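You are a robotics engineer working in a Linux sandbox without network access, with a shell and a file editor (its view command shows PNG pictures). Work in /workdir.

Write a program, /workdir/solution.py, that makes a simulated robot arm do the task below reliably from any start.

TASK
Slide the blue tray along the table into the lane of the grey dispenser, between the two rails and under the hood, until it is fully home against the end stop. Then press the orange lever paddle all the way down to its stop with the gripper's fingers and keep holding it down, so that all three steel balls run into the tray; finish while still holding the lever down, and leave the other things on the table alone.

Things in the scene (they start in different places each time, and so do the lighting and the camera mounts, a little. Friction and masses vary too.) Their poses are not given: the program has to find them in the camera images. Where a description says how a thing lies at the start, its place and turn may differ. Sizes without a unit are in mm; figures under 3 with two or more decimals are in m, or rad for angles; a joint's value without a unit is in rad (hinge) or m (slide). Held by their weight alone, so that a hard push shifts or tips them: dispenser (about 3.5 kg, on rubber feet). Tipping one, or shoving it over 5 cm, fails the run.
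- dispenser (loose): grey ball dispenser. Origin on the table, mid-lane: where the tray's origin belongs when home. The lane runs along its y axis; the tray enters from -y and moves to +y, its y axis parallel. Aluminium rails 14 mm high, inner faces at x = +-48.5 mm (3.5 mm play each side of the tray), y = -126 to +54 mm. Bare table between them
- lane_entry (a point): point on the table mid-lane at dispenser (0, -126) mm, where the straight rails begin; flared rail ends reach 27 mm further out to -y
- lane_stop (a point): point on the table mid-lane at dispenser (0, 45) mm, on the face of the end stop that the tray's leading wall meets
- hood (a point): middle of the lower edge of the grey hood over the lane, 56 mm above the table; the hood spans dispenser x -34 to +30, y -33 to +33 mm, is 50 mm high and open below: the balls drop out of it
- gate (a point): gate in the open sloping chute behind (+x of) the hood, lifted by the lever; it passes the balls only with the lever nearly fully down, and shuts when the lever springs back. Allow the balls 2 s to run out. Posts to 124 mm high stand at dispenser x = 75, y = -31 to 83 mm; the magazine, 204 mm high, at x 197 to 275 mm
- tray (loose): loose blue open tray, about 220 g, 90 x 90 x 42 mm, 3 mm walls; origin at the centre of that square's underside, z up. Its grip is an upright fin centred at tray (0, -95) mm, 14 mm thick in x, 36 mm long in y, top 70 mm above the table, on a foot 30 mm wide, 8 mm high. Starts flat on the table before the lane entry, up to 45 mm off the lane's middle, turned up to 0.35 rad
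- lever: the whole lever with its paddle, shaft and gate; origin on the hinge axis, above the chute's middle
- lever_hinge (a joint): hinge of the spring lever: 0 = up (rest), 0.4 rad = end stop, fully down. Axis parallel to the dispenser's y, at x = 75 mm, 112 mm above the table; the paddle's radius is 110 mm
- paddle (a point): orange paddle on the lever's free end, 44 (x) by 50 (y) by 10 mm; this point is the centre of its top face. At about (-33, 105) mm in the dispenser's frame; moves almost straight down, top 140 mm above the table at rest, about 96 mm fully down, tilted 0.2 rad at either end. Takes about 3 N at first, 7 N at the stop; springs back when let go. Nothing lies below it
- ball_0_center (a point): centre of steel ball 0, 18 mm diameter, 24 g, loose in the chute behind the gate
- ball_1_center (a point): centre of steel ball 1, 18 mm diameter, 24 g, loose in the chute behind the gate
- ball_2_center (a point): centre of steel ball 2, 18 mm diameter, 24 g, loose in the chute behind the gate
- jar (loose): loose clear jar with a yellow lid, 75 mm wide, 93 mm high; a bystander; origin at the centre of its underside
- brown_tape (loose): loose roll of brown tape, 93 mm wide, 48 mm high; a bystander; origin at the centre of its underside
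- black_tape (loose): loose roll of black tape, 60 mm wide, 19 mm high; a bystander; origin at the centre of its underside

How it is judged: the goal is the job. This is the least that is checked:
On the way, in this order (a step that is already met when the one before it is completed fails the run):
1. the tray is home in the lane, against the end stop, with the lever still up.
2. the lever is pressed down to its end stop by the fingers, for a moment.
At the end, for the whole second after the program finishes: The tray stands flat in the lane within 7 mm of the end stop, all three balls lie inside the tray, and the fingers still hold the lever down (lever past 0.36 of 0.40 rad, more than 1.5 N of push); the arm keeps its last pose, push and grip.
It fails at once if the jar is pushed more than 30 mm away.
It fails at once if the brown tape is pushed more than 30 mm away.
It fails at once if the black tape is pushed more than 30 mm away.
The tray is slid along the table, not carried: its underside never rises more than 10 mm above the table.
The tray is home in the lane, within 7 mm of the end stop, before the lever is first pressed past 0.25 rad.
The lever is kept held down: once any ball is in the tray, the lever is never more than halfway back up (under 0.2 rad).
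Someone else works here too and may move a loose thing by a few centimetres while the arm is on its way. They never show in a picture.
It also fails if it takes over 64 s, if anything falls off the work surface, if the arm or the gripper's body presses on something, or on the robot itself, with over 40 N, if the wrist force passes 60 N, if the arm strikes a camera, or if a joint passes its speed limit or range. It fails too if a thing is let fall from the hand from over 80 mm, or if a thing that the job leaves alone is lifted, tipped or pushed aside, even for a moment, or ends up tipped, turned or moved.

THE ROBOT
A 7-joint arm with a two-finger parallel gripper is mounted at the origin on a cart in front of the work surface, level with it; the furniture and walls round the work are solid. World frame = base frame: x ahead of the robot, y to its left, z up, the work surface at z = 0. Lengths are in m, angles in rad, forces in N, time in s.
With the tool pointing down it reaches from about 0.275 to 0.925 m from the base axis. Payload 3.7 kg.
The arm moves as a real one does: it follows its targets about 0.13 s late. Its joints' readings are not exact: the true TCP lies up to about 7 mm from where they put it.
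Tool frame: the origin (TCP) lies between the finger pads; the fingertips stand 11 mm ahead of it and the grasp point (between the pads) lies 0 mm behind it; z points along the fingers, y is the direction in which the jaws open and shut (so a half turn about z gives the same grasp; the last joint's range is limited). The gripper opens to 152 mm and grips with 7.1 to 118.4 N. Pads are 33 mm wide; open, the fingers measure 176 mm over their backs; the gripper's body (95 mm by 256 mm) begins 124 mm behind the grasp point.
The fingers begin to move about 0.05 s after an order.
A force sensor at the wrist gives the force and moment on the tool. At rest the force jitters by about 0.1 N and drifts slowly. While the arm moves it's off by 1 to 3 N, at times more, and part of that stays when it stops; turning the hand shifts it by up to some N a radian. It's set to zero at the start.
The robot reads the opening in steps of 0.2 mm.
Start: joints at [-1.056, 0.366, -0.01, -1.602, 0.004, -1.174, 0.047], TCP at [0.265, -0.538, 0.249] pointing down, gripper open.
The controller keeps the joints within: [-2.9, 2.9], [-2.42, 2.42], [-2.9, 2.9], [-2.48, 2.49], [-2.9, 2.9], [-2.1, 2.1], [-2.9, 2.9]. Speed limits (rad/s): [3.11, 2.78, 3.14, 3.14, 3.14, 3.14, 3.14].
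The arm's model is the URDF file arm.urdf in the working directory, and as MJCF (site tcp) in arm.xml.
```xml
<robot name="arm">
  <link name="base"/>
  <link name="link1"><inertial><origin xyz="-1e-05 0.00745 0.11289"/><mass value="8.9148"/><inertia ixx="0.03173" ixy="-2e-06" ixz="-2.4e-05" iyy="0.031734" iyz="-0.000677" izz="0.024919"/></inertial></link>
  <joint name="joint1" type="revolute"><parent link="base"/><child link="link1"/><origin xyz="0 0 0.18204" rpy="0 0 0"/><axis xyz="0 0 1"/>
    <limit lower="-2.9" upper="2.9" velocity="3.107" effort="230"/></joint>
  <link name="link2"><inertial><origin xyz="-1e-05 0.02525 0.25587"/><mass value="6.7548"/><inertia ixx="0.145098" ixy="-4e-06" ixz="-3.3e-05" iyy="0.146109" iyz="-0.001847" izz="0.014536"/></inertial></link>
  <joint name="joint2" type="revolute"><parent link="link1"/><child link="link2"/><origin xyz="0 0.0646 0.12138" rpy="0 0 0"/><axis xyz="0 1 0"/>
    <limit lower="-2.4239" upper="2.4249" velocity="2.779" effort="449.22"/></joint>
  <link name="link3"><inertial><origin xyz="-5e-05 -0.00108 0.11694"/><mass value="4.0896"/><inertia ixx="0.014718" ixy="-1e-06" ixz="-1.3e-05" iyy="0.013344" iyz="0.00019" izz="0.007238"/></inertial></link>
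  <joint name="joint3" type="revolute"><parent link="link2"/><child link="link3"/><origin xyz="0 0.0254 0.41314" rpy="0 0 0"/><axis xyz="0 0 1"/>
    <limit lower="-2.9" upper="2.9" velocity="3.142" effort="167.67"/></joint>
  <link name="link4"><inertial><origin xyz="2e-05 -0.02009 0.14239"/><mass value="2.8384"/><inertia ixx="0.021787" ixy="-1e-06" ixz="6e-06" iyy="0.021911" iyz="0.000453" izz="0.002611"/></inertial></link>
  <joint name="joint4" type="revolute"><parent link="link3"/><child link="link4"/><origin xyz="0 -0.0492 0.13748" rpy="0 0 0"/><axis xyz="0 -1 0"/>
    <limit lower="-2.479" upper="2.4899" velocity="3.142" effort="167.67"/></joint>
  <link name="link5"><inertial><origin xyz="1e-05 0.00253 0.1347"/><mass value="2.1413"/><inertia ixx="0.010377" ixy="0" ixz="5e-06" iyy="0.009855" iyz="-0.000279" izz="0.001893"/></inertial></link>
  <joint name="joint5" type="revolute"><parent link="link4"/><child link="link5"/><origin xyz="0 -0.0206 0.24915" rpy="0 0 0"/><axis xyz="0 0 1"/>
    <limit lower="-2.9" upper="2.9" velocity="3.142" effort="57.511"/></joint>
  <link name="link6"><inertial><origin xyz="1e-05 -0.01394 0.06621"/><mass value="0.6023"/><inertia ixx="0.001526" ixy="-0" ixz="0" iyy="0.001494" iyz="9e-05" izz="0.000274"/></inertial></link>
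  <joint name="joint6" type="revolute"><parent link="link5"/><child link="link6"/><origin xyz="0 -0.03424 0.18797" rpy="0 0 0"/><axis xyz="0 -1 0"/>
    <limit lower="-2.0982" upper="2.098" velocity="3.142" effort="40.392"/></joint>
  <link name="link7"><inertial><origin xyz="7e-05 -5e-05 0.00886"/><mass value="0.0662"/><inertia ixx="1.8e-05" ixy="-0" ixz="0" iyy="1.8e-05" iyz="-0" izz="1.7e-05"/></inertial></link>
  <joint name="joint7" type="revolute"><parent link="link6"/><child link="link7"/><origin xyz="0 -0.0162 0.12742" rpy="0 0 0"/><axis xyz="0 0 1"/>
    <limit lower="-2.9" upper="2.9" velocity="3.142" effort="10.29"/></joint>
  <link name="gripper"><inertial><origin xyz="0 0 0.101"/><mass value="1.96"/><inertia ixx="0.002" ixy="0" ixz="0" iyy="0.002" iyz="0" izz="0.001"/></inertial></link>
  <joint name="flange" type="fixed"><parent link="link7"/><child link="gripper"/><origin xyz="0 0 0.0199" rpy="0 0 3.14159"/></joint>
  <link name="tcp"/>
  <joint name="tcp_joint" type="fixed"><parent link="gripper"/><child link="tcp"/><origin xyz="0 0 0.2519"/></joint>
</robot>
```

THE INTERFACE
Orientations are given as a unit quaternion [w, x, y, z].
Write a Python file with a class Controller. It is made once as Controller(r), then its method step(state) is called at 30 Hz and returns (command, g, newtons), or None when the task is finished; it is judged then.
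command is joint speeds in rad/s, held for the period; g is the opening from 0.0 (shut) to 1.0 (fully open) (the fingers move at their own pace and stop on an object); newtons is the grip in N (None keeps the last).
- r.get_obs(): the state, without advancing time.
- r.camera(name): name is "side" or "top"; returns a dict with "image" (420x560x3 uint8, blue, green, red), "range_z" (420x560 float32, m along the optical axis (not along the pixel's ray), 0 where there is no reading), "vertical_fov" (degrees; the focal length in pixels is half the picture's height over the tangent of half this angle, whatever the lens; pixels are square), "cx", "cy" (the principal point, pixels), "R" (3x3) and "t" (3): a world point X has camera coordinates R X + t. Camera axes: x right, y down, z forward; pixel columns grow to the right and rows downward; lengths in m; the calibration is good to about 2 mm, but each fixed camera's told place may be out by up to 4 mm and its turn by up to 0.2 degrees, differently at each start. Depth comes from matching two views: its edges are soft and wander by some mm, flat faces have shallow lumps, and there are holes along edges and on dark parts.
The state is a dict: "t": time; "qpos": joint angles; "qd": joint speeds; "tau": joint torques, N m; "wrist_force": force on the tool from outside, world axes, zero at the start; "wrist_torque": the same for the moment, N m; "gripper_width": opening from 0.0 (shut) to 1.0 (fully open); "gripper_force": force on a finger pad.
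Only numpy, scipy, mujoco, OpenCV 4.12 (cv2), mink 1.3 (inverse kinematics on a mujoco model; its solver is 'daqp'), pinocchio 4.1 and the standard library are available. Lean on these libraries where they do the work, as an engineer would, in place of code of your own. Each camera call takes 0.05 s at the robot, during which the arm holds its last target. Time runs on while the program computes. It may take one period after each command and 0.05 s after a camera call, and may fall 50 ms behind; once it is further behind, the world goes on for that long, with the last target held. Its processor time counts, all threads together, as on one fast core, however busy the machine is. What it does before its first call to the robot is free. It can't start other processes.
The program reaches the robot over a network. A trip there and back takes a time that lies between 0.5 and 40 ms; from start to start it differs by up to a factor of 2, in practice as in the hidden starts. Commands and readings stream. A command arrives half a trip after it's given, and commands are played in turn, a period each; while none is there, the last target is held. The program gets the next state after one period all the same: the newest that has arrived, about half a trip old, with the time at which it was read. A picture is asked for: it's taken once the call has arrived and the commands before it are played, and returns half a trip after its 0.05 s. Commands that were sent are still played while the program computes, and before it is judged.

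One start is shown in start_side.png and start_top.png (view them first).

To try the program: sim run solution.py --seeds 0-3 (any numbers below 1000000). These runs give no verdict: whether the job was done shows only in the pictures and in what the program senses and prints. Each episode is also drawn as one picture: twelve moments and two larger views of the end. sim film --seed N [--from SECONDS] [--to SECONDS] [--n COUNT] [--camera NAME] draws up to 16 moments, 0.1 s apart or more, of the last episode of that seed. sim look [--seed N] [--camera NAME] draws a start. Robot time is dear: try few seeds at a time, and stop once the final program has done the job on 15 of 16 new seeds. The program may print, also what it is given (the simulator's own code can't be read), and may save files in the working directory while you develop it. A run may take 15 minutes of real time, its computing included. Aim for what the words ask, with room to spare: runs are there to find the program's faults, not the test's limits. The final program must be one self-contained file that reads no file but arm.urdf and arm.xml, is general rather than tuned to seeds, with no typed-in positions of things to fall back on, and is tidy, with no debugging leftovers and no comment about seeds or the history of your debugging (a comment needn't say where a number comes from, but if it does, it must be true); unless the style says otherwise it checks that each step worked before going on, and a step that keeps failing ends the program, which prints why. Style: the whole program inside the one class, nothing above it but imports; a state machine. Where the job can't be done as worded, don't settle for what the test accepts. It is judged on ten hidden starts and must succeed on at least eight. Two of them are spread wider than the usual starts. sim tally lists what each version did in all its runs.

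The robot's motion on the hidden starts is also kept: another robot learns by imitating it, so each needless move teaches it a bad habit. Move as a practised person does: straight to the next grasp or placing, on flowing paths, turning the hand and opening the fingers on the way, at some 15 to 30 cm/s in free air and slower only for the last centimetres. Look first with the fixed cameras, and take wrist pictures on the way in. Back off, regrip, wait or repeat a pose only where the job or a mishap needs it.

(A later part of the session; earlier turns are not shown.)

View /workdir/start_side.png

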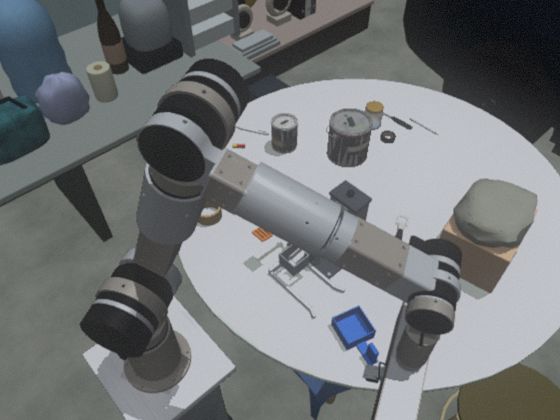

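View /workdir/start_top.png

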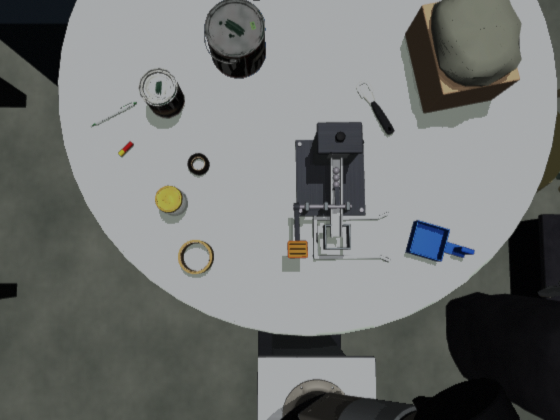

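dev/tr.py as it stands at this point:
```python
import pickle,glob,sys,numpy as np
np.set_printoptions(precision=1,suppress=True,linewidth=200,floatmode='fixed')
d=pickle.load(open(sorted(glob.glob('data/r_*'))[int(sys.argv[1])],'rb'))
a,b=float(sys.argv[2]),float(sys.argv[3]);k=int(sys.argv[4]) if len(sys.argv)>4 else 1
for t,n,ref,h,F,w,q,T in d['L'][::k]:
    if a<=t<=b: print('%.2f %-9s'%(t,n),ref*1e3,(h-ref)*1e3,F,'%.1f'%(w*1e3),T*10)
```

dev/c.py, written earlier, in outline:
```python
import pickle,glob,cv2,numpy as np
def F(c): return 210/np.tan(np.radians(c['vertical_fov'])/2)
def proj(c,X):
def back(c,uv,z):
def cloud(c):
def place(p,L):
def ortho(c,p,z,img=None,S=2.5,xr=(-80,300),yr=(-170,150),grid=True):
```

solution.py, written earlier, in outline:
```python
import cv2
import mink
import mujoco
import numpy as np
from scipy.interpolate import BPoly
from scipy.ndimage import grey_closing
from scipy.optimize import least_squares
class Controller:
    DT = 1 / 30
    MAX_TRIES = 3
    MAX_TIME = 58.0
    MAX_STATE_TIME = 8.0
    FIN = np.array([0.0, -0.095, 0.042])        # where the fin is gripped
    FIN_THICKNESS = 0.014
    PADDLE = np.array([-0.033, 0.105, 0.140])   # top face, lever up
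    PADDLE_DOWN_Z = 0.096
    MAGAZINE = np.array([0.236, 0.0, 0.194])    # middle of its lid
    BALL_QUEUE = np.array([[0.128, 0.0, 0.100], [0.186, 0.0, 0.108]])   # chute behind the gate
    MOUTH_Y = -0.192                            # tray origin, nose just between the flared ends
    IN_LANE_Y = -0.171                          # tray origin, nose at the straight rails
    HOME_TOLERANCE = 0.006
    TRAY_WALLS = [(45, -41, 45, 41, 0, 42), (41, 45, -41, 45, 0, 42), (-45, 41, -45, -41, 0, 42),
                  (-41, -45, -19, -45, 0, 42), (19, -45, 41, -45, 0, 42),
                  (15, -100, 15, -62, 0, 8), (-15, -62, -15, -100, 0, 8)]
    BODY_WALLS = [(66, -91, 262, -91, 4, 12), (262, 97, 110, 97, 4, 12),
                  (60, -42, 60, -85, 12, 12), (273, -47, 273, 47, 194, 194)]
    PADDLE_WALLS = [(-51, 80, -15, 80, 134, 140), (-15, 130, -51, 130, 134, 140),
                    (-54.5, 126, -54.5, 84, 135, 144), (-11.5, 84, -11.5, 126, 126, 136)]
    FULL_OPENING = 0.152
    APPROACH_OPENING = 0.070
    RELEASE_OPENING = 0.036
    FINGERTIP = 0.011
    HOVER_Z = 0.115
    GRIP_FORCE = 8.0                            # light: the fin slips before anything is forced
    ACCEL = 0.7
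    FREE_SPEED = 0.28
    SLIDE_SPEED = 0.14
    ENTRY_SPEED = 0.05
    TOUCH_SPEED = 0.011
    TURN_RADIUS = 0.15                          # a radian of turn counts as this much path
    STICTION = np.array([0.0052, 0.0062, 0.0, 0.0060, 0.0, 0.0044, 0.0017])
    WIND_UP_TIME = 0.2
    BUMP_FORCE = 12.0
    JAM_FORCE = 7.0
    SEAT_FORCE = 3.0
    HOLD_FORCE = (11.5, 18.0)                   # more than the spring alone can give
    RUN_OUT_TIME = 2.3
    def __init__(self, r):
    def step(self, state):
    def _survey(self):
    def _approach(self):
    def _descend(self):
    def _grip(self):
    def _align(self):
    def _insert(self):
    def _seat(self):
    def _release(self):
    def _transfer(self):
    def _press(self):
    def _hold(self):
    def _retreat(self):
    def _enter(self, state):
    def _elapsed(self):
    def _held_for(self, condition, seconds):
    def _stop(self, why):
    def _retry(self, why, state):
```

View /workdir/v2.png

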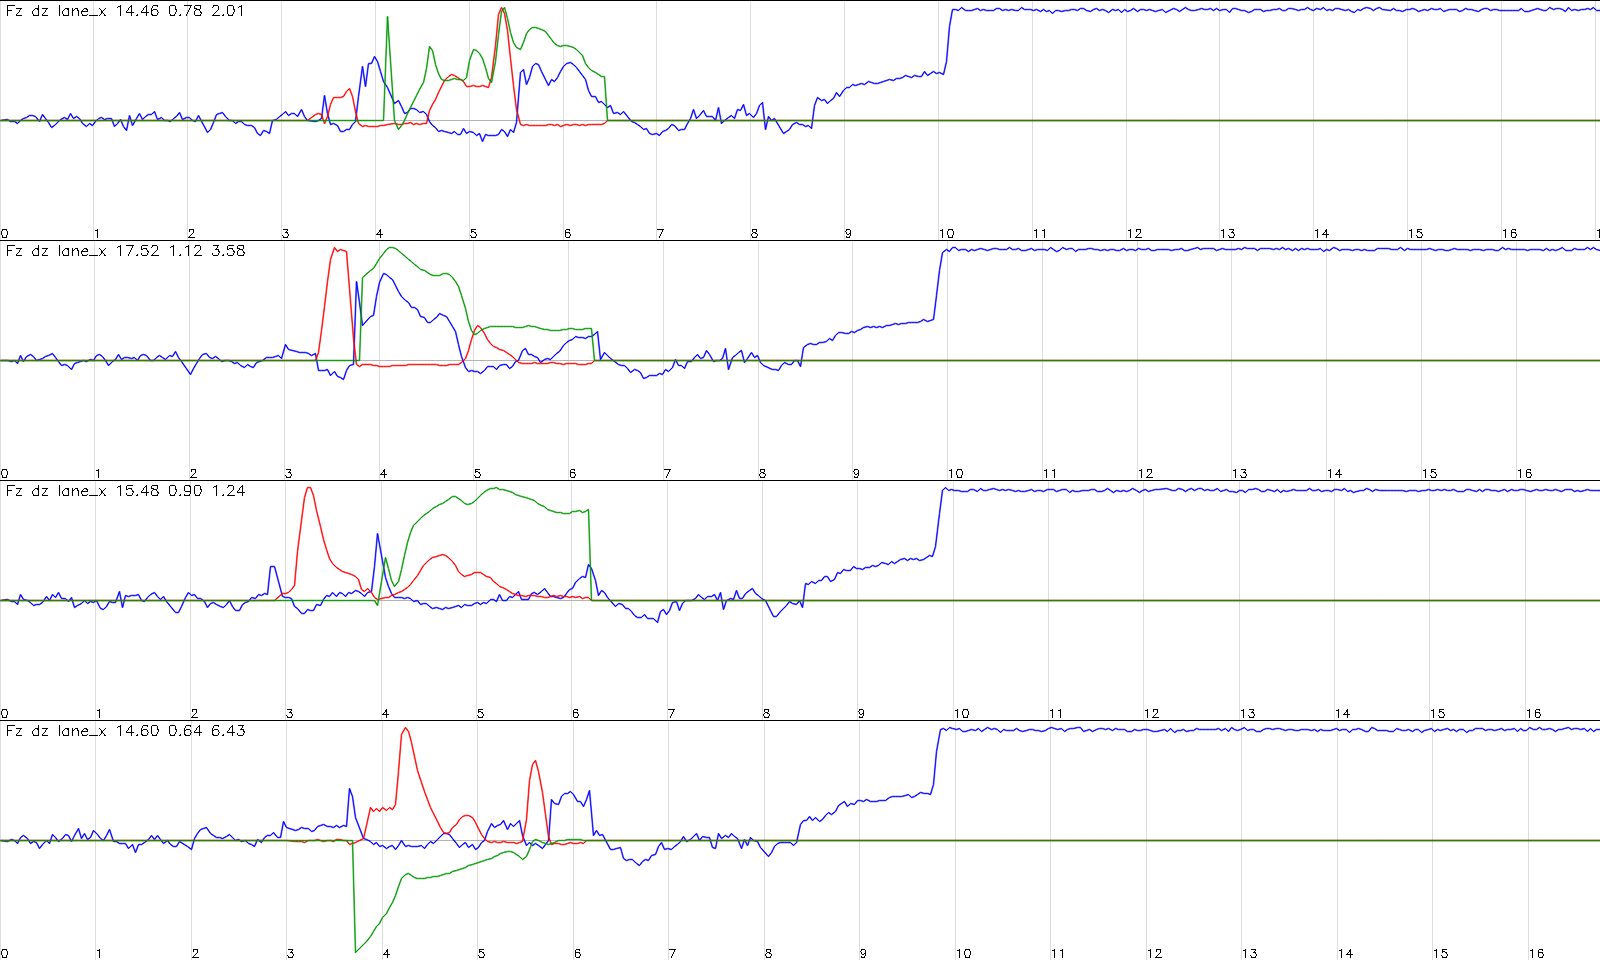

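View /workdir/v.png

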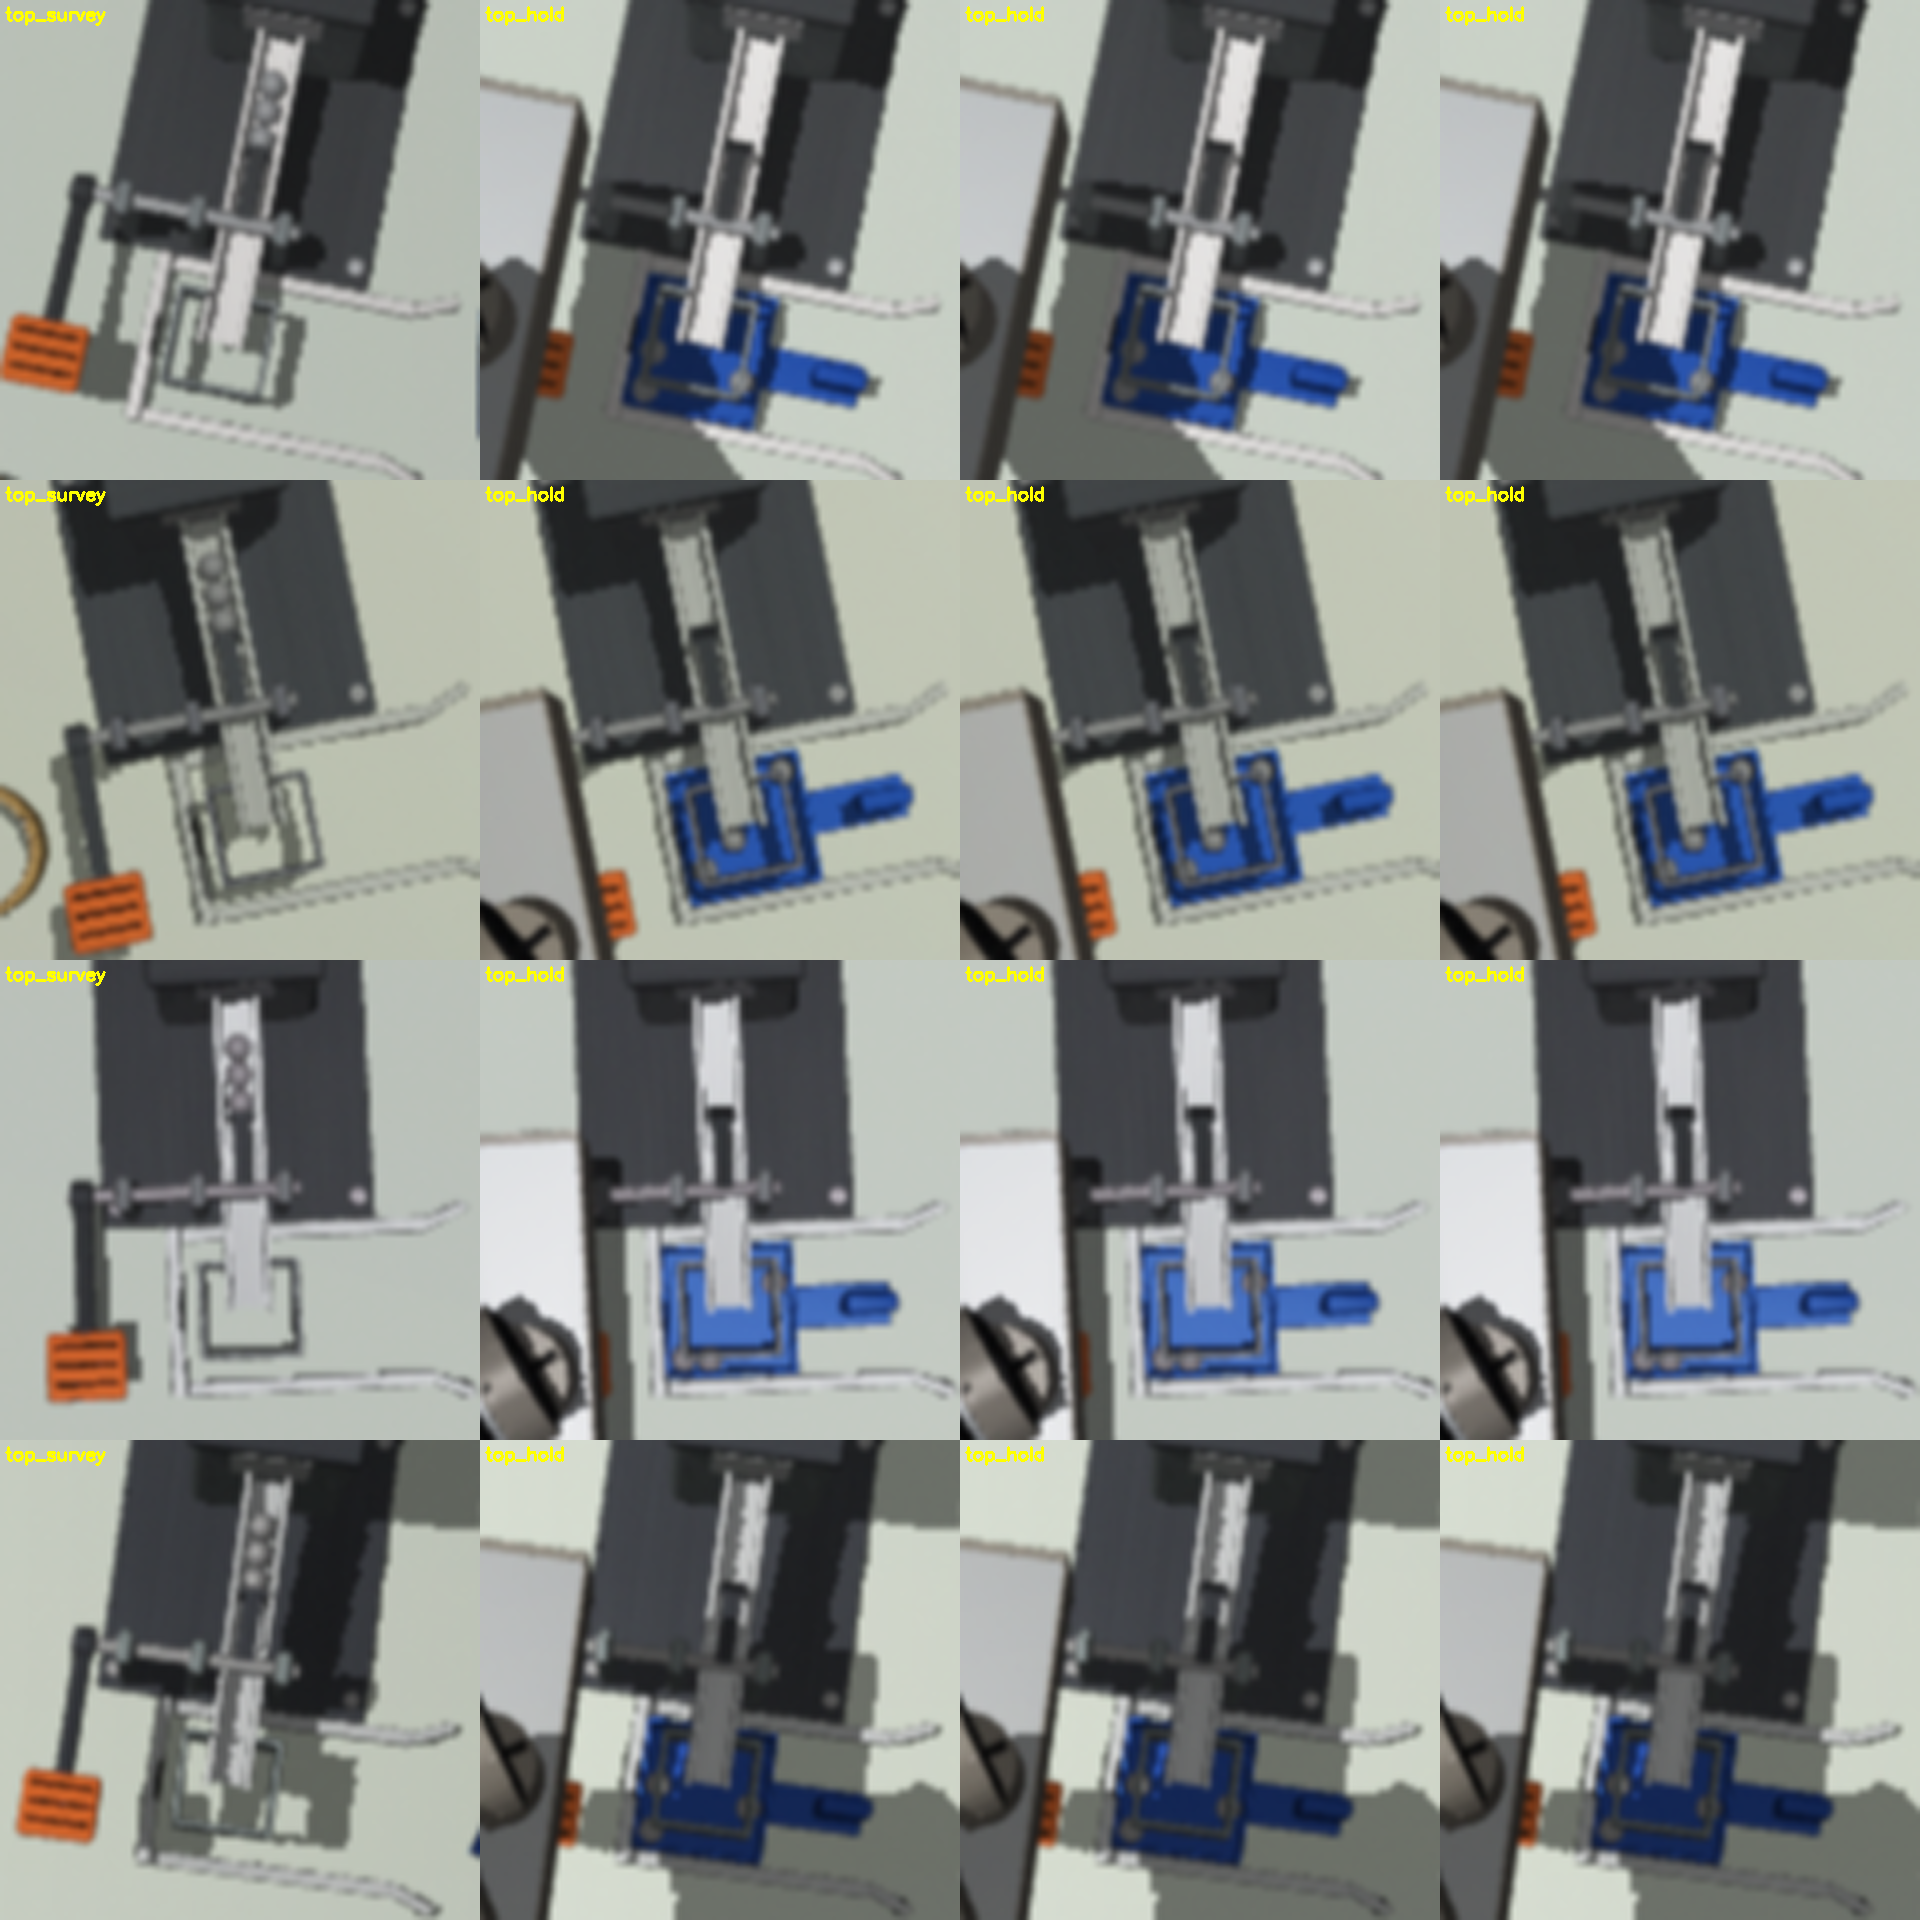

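```bash
cd /workdir; python3 dev/tr.py -1 2.7 4.4 2
cat > dev/ball.py <<'E'
import sys;sys.path.insert(0,'.')
from c import *
from solution import Controller
from scipy.ndimage import grey_closing
np.set_printoptions(precision=2,suppress=True,linewidth=220)
ims=[]
for f in sorted(glob.glob('data/r_*'))[-int(sys.argv[1]):]:
    d=pickle.load(open(f,'rb'))
    class R:
        def get_obs(s): return {'qpos':d['L'][0][6],'qd':np.zeros(7)}
        def camera(s,n): return s.p
    r=R();C=Controller(r);row=[]
    for r.p in (d['P'][0],[p for p in d['P'] if p['state']=='_transfer'][-1],d['P'][-1]):
        v=C._picture()
        if r.p is d['P'][0]: D=C._find_dispenser(v)
        if r.p['state']=='_transfer' and np.abs(D-d['D']).max()>.012: D=d['D']
        X,Y=np.meshgrid(np.linspace(.138,.186,49),np.linspace(-.006,.006,7))
        g=C._project(v,C._place(D,np.dstack([X,Y,X*0+.1]))).astype('f4')
        P=cv2.remap(v['grey'],g,None,cv2.INTER_LINEAR).mean(0);h=np.nanmedian(cv2.remap(v['height'].astype('f4'),g,None,cv2.INTER_NEAREST)[:,:35])
        print(r.p['state'],'dip %.3f'%(1-P/grey_closing(P,size=21)).max(),'h %.1f'%(h*1e3),end=' | ')
        row.append(ortho(r.p,D,.1,S=3,xr=(100,210),yr=(-30,30)))
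    print();ims.append(np.vstack(row))
cv2.imwrite('v.png',np.hstack(ims))
E
python3 dev/ball.py 4
```

View /workdir/v.png

```text
2.70 _grip     [ 456.5 -240.2   42.0 -441.5] [0.5 0.2 1.8 0.6] [-0.2 -0.1  0.1] 65.1 [0.2 0.1 0.2]
2.77 _grip     [ 456.5 -240.2   42.0 -441.5] [0.7 0.2 0.7 0.4] [0.3 0.5 0.4] 52.7 [ 0.5 -0.2  0.2]
2.83 _grip     [ 456.5 -240.2   42.0 -441.5] [ 0.9 -0.2  0.7 -0.4] [-0.1 -0.0  0.6] 38.3 [-0.1  0.0  0.1]
2.90 _grip     [ 456.5 -240.2   42.0 -441.5] [ 0.7 -0.5  0.7 -0.9] [-0.1 -0.4  0.3] 23.4 [-0.2 -0.1  0.1]
2.97 _grip     [ 456.5 -240.2   42.0 -441.5] [ 0.6 -0.5  0.7 -0.7] [-1.4 -0.0  2.4] 13.9 [-1.2 -0.2 -2.5]
3.09 _align    [ 456.8 -239.7   42.7 -435.1] [ 0.4 -1.0 -0.0 -6.9] [ 0.0 -0.2  1.2] 13.9 [-0.5  1.3  0.4]
3.16 _align    [ 458.1 -237.9   42.7 -408.7] [ -0.9  -2.8  -0.0 -31.9] [0.4 0.0 1.7] 13.9 [ 0.6 -0.3 -0.2]
3.23 _align    [ 460.1 -235.2   42.7 -370.2] [ -2.6  -5.1  -0.0 -61.8] [ 0.0 -1.2  1.5] 13.9 [-0.7  0.1 -0.1]
3.29 _align    [ 462.0 -232.4   42.7 -331.9] [ -3.8  -6.5  -0.0 -78.8] [ 0.2 -1.2  1.2] 13.9 [-0.9  0.2  0.0]
3.36 _align    [ 464.0 -229.4   42.7 -294.2] [ -4.5  -7.1  -0.0 -86.1] [ 0.1 -1.0  1.9] 13.9 [-0.7  0.3  0.1]
3.42 _align    [ 465.9 -226.0   42.7 -258.3] [ -5.0  -7.7  -0.0 -87.3] [ 0.0 -0.9  1.8] 13.9 [-0.6  0.3  0.1]
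3.49 _align    [ 467.8 -221.5   42.7 -228.5] [ -5.4  -9.2  -0.0 -81.1] [-0.2 -0.7  1.7] 13.9 [-0.7  0.5  0.2]
3.56 _align    [ 469.4 -215.5   42.7 -213.8] [ -5.3 -11.8   0.0 -61.3] [ 0.5 -0.8  1.6] 13.9 [-1.1  0.8  0.2]
3.62 _align    [ 470.5 -209.1   42.7 -210.7] [ -4.5 -14.1  -0.0 -36.6] [-0.2 -1.9  1.7] 13.9 [-1.6  1.3  0.5]
3.69 _align    [ 471.2 -204.8   42.7 -210.4] [ -3.4 -13.2  -0.1 -19.8] [ 0.2 -2.5  5.7] 13.9 [-4.3  1.3  0.3]
3.81 _insert   [ 472.0 -202.9   42.7 -201.5] [ -2.1  -5.4  -0.0 -10.4] [0.4 1.6 0.2] 13.9 [ 1.2 -0.0  0.3]
3.88 _insert   [ 473.2 -201.0   42.7 -185.2] [ -2.4  -4.3   0.1 -22.9] [-0.3  0.8 -0.1] 13.9 [-0.0  0.8  0.3]
3.94 _insert   [ 474.2 -198.2   42.6 -175.9] [ -2.5  -5.2   0.2 -26.0] [ 1.6  0.0 -0.3] 13.9 [-1.2 -0.7  0.1]
4.01 _insert   [ 474.9 -195.0   42.6 -172.8] [ -2.4  -6.6   0.3 -17.9] [ 1.4 -0.2 -0.7] 13.9 [-1.3 -0.4  0.1]
4.08 _insert   [ 475.5 -191.7   42.5 -171.6] [ -2.1  -7.6   0.4 -11.8] [ 1.0 -0.6 -0.8] 13.9 [-1.2 -0.0  0.1]
4.14 _insert   [ 476.0 -188.4   42.4 -171.0] [-1.5 -8.1  0.4 -6.7] [-0.0 -0.2 -1.2] 13.9 [-0.9  0.1  0.2]
4.21 _insert   [ 476.6 -185.1   42.4 -170.7] [-0.7 -8.5  0.9 -1.9] [ 0.9  0.1 -0.1] 13.9 [-1.2 -0.9  0.1]
4.28 _insert   [ 477.1 -181.8   42.3 -170.6] [-0.5 -8.6  1.0 -1.1] [ 0.7  0.0 -0.7] 13.9 [-0.9 -0.0  0.2]
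4.34 _insert   [ 477.7 -178.6   42.3 -170.5] [-0.7 -8.4  0.9 -0.5] [ 0.7  0.0 -0.8] 13.9 [-0.9  0.2  0.1]
_survey dip 0.220 h 108.5 | _transfer dip 0.212 h 104.8 | _hold dip 0.040 h 99.1 | 
_survey dip 0.265 h 100.0 | _transfer dip 0.270 h 101.2 | _hold dip 0.043 h 91.3 | 
_survey dip 0.125 h 105.8 | _transfer dip 0.122 h 102.5 | _hold dip 0.010 h 90.9 | 
_survey dip 0.367 h 112.7 | _transfer dip 0.360 h 108.7 | _hold dip 0.107 h 99.7 |
```

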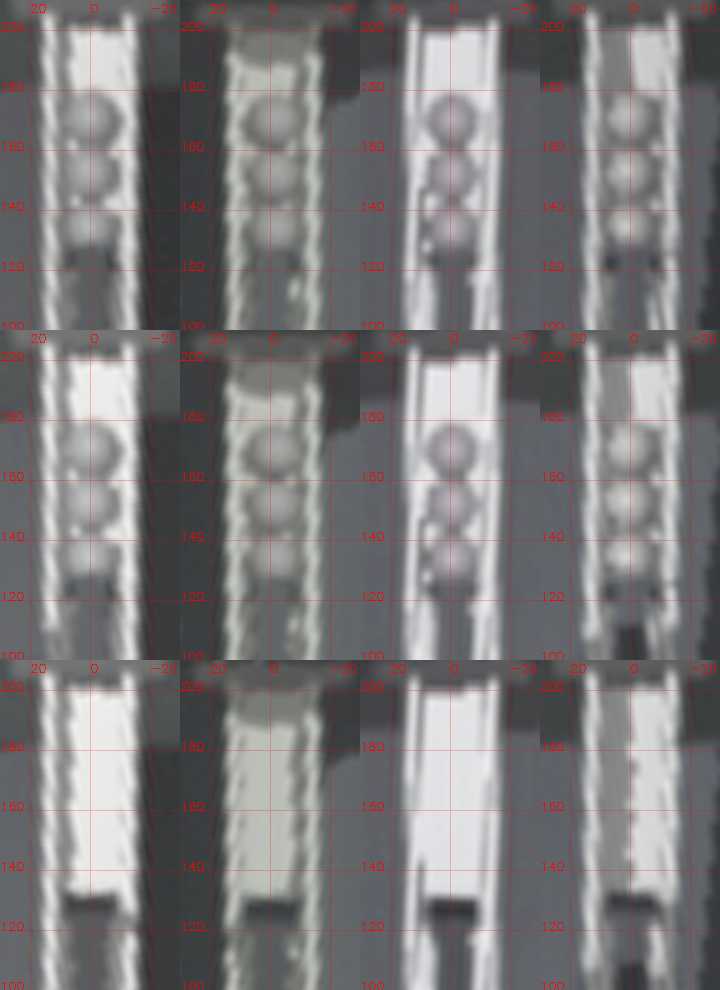

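```bash
cd /workdir; cat > dev/fit.py <<'E'
import sys;sys.path.insert(0,'.')
from c import *
from solution import Controller
np.set_printoptions(precision=4,suppress=True,linewidth=220)
rows=[]
for i in sys.argv[1:]:
    d=pickle.load(open(sorted(glob.glob('data/r_*'))[int(i)],'rb'))
    class R:
        def get_obs(s): return {'qpos':d['L'][0][6],'qd':np.zeros(7)}
        def camera(s,n): return s.p
    r=R();C=Controller(r);row=[]
    for r.p in d['P'][:4]:
        C._look(C.tray);v=C._picture();T=C.tray;print(r.p['state'],T,r.p['hip'])
        u0=C._project(v,np.r_[T[:2],0.02])-[30,35];S=6
        im=v['image'].copy();im[v['arm']>0,1]//=2
        im=cv2.warpAffine(im,np.array([[S,0,-u0[0]*S],[0,S,-u0[1]*S]]),(80*S,70*S),flags=cv2.INTER_CUBIC)
        for p in C._project(v,C._place(T,C._outline(v,T,C.TRAY_WALLS)[0])): cv2.circle(im,tuple(((p-u0)*S).astype(int)),1,(0,255,255),-1)
        for p in C._edges(v,T,C.TRAY_WALLS,np.clip(v['blue']/.35,0,1),2)[1]: cv2.circle(im,tuple(((p-u0)*S).astype(int)),1,(0,0,255),-1)
        row.append(im)
    rows.append(np.hstack(row))
cv2.imwrite('v.png',np.vstack(rows))
E
python3 dev/fit.py -1 -2
```

View /workdir/v.png

```text
_survey [ 0.4972 -0.1543 -0.4431] [ 0.2645 -0.538   0.2488  0.4569]
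_approach [ 0.4971 -0.1543 -0.4415] [ 0.4585 -0.246   0.1358 -0.4297]
_grip [ 0.501  -0.1561 -0.3936] [ 0.4573 -0.2407  0.0427 -0.442 ]
_align [ 0.4937 -0.125  -0.2154] [ 0.4683 -0.2145  0.0427 -0.2236]
_survey [ 0.4293 -0.1494 -0.2039] [ 0.2645 -0.538   0.2488  0.4569]
_approach [ 0.4292 -0.1494 -0.204 ] [ 0.4118 -0.2484  0.1361 -0.1927]
_grip [ 0.4329 -0.15   -0.1891] [ 0.4114 -0.2425  0.0428 -0.2025]
_align [ 0.4651 -0.1023  0.0257] [ 0.4651 -0.1968  0.0428  0.0187]
```

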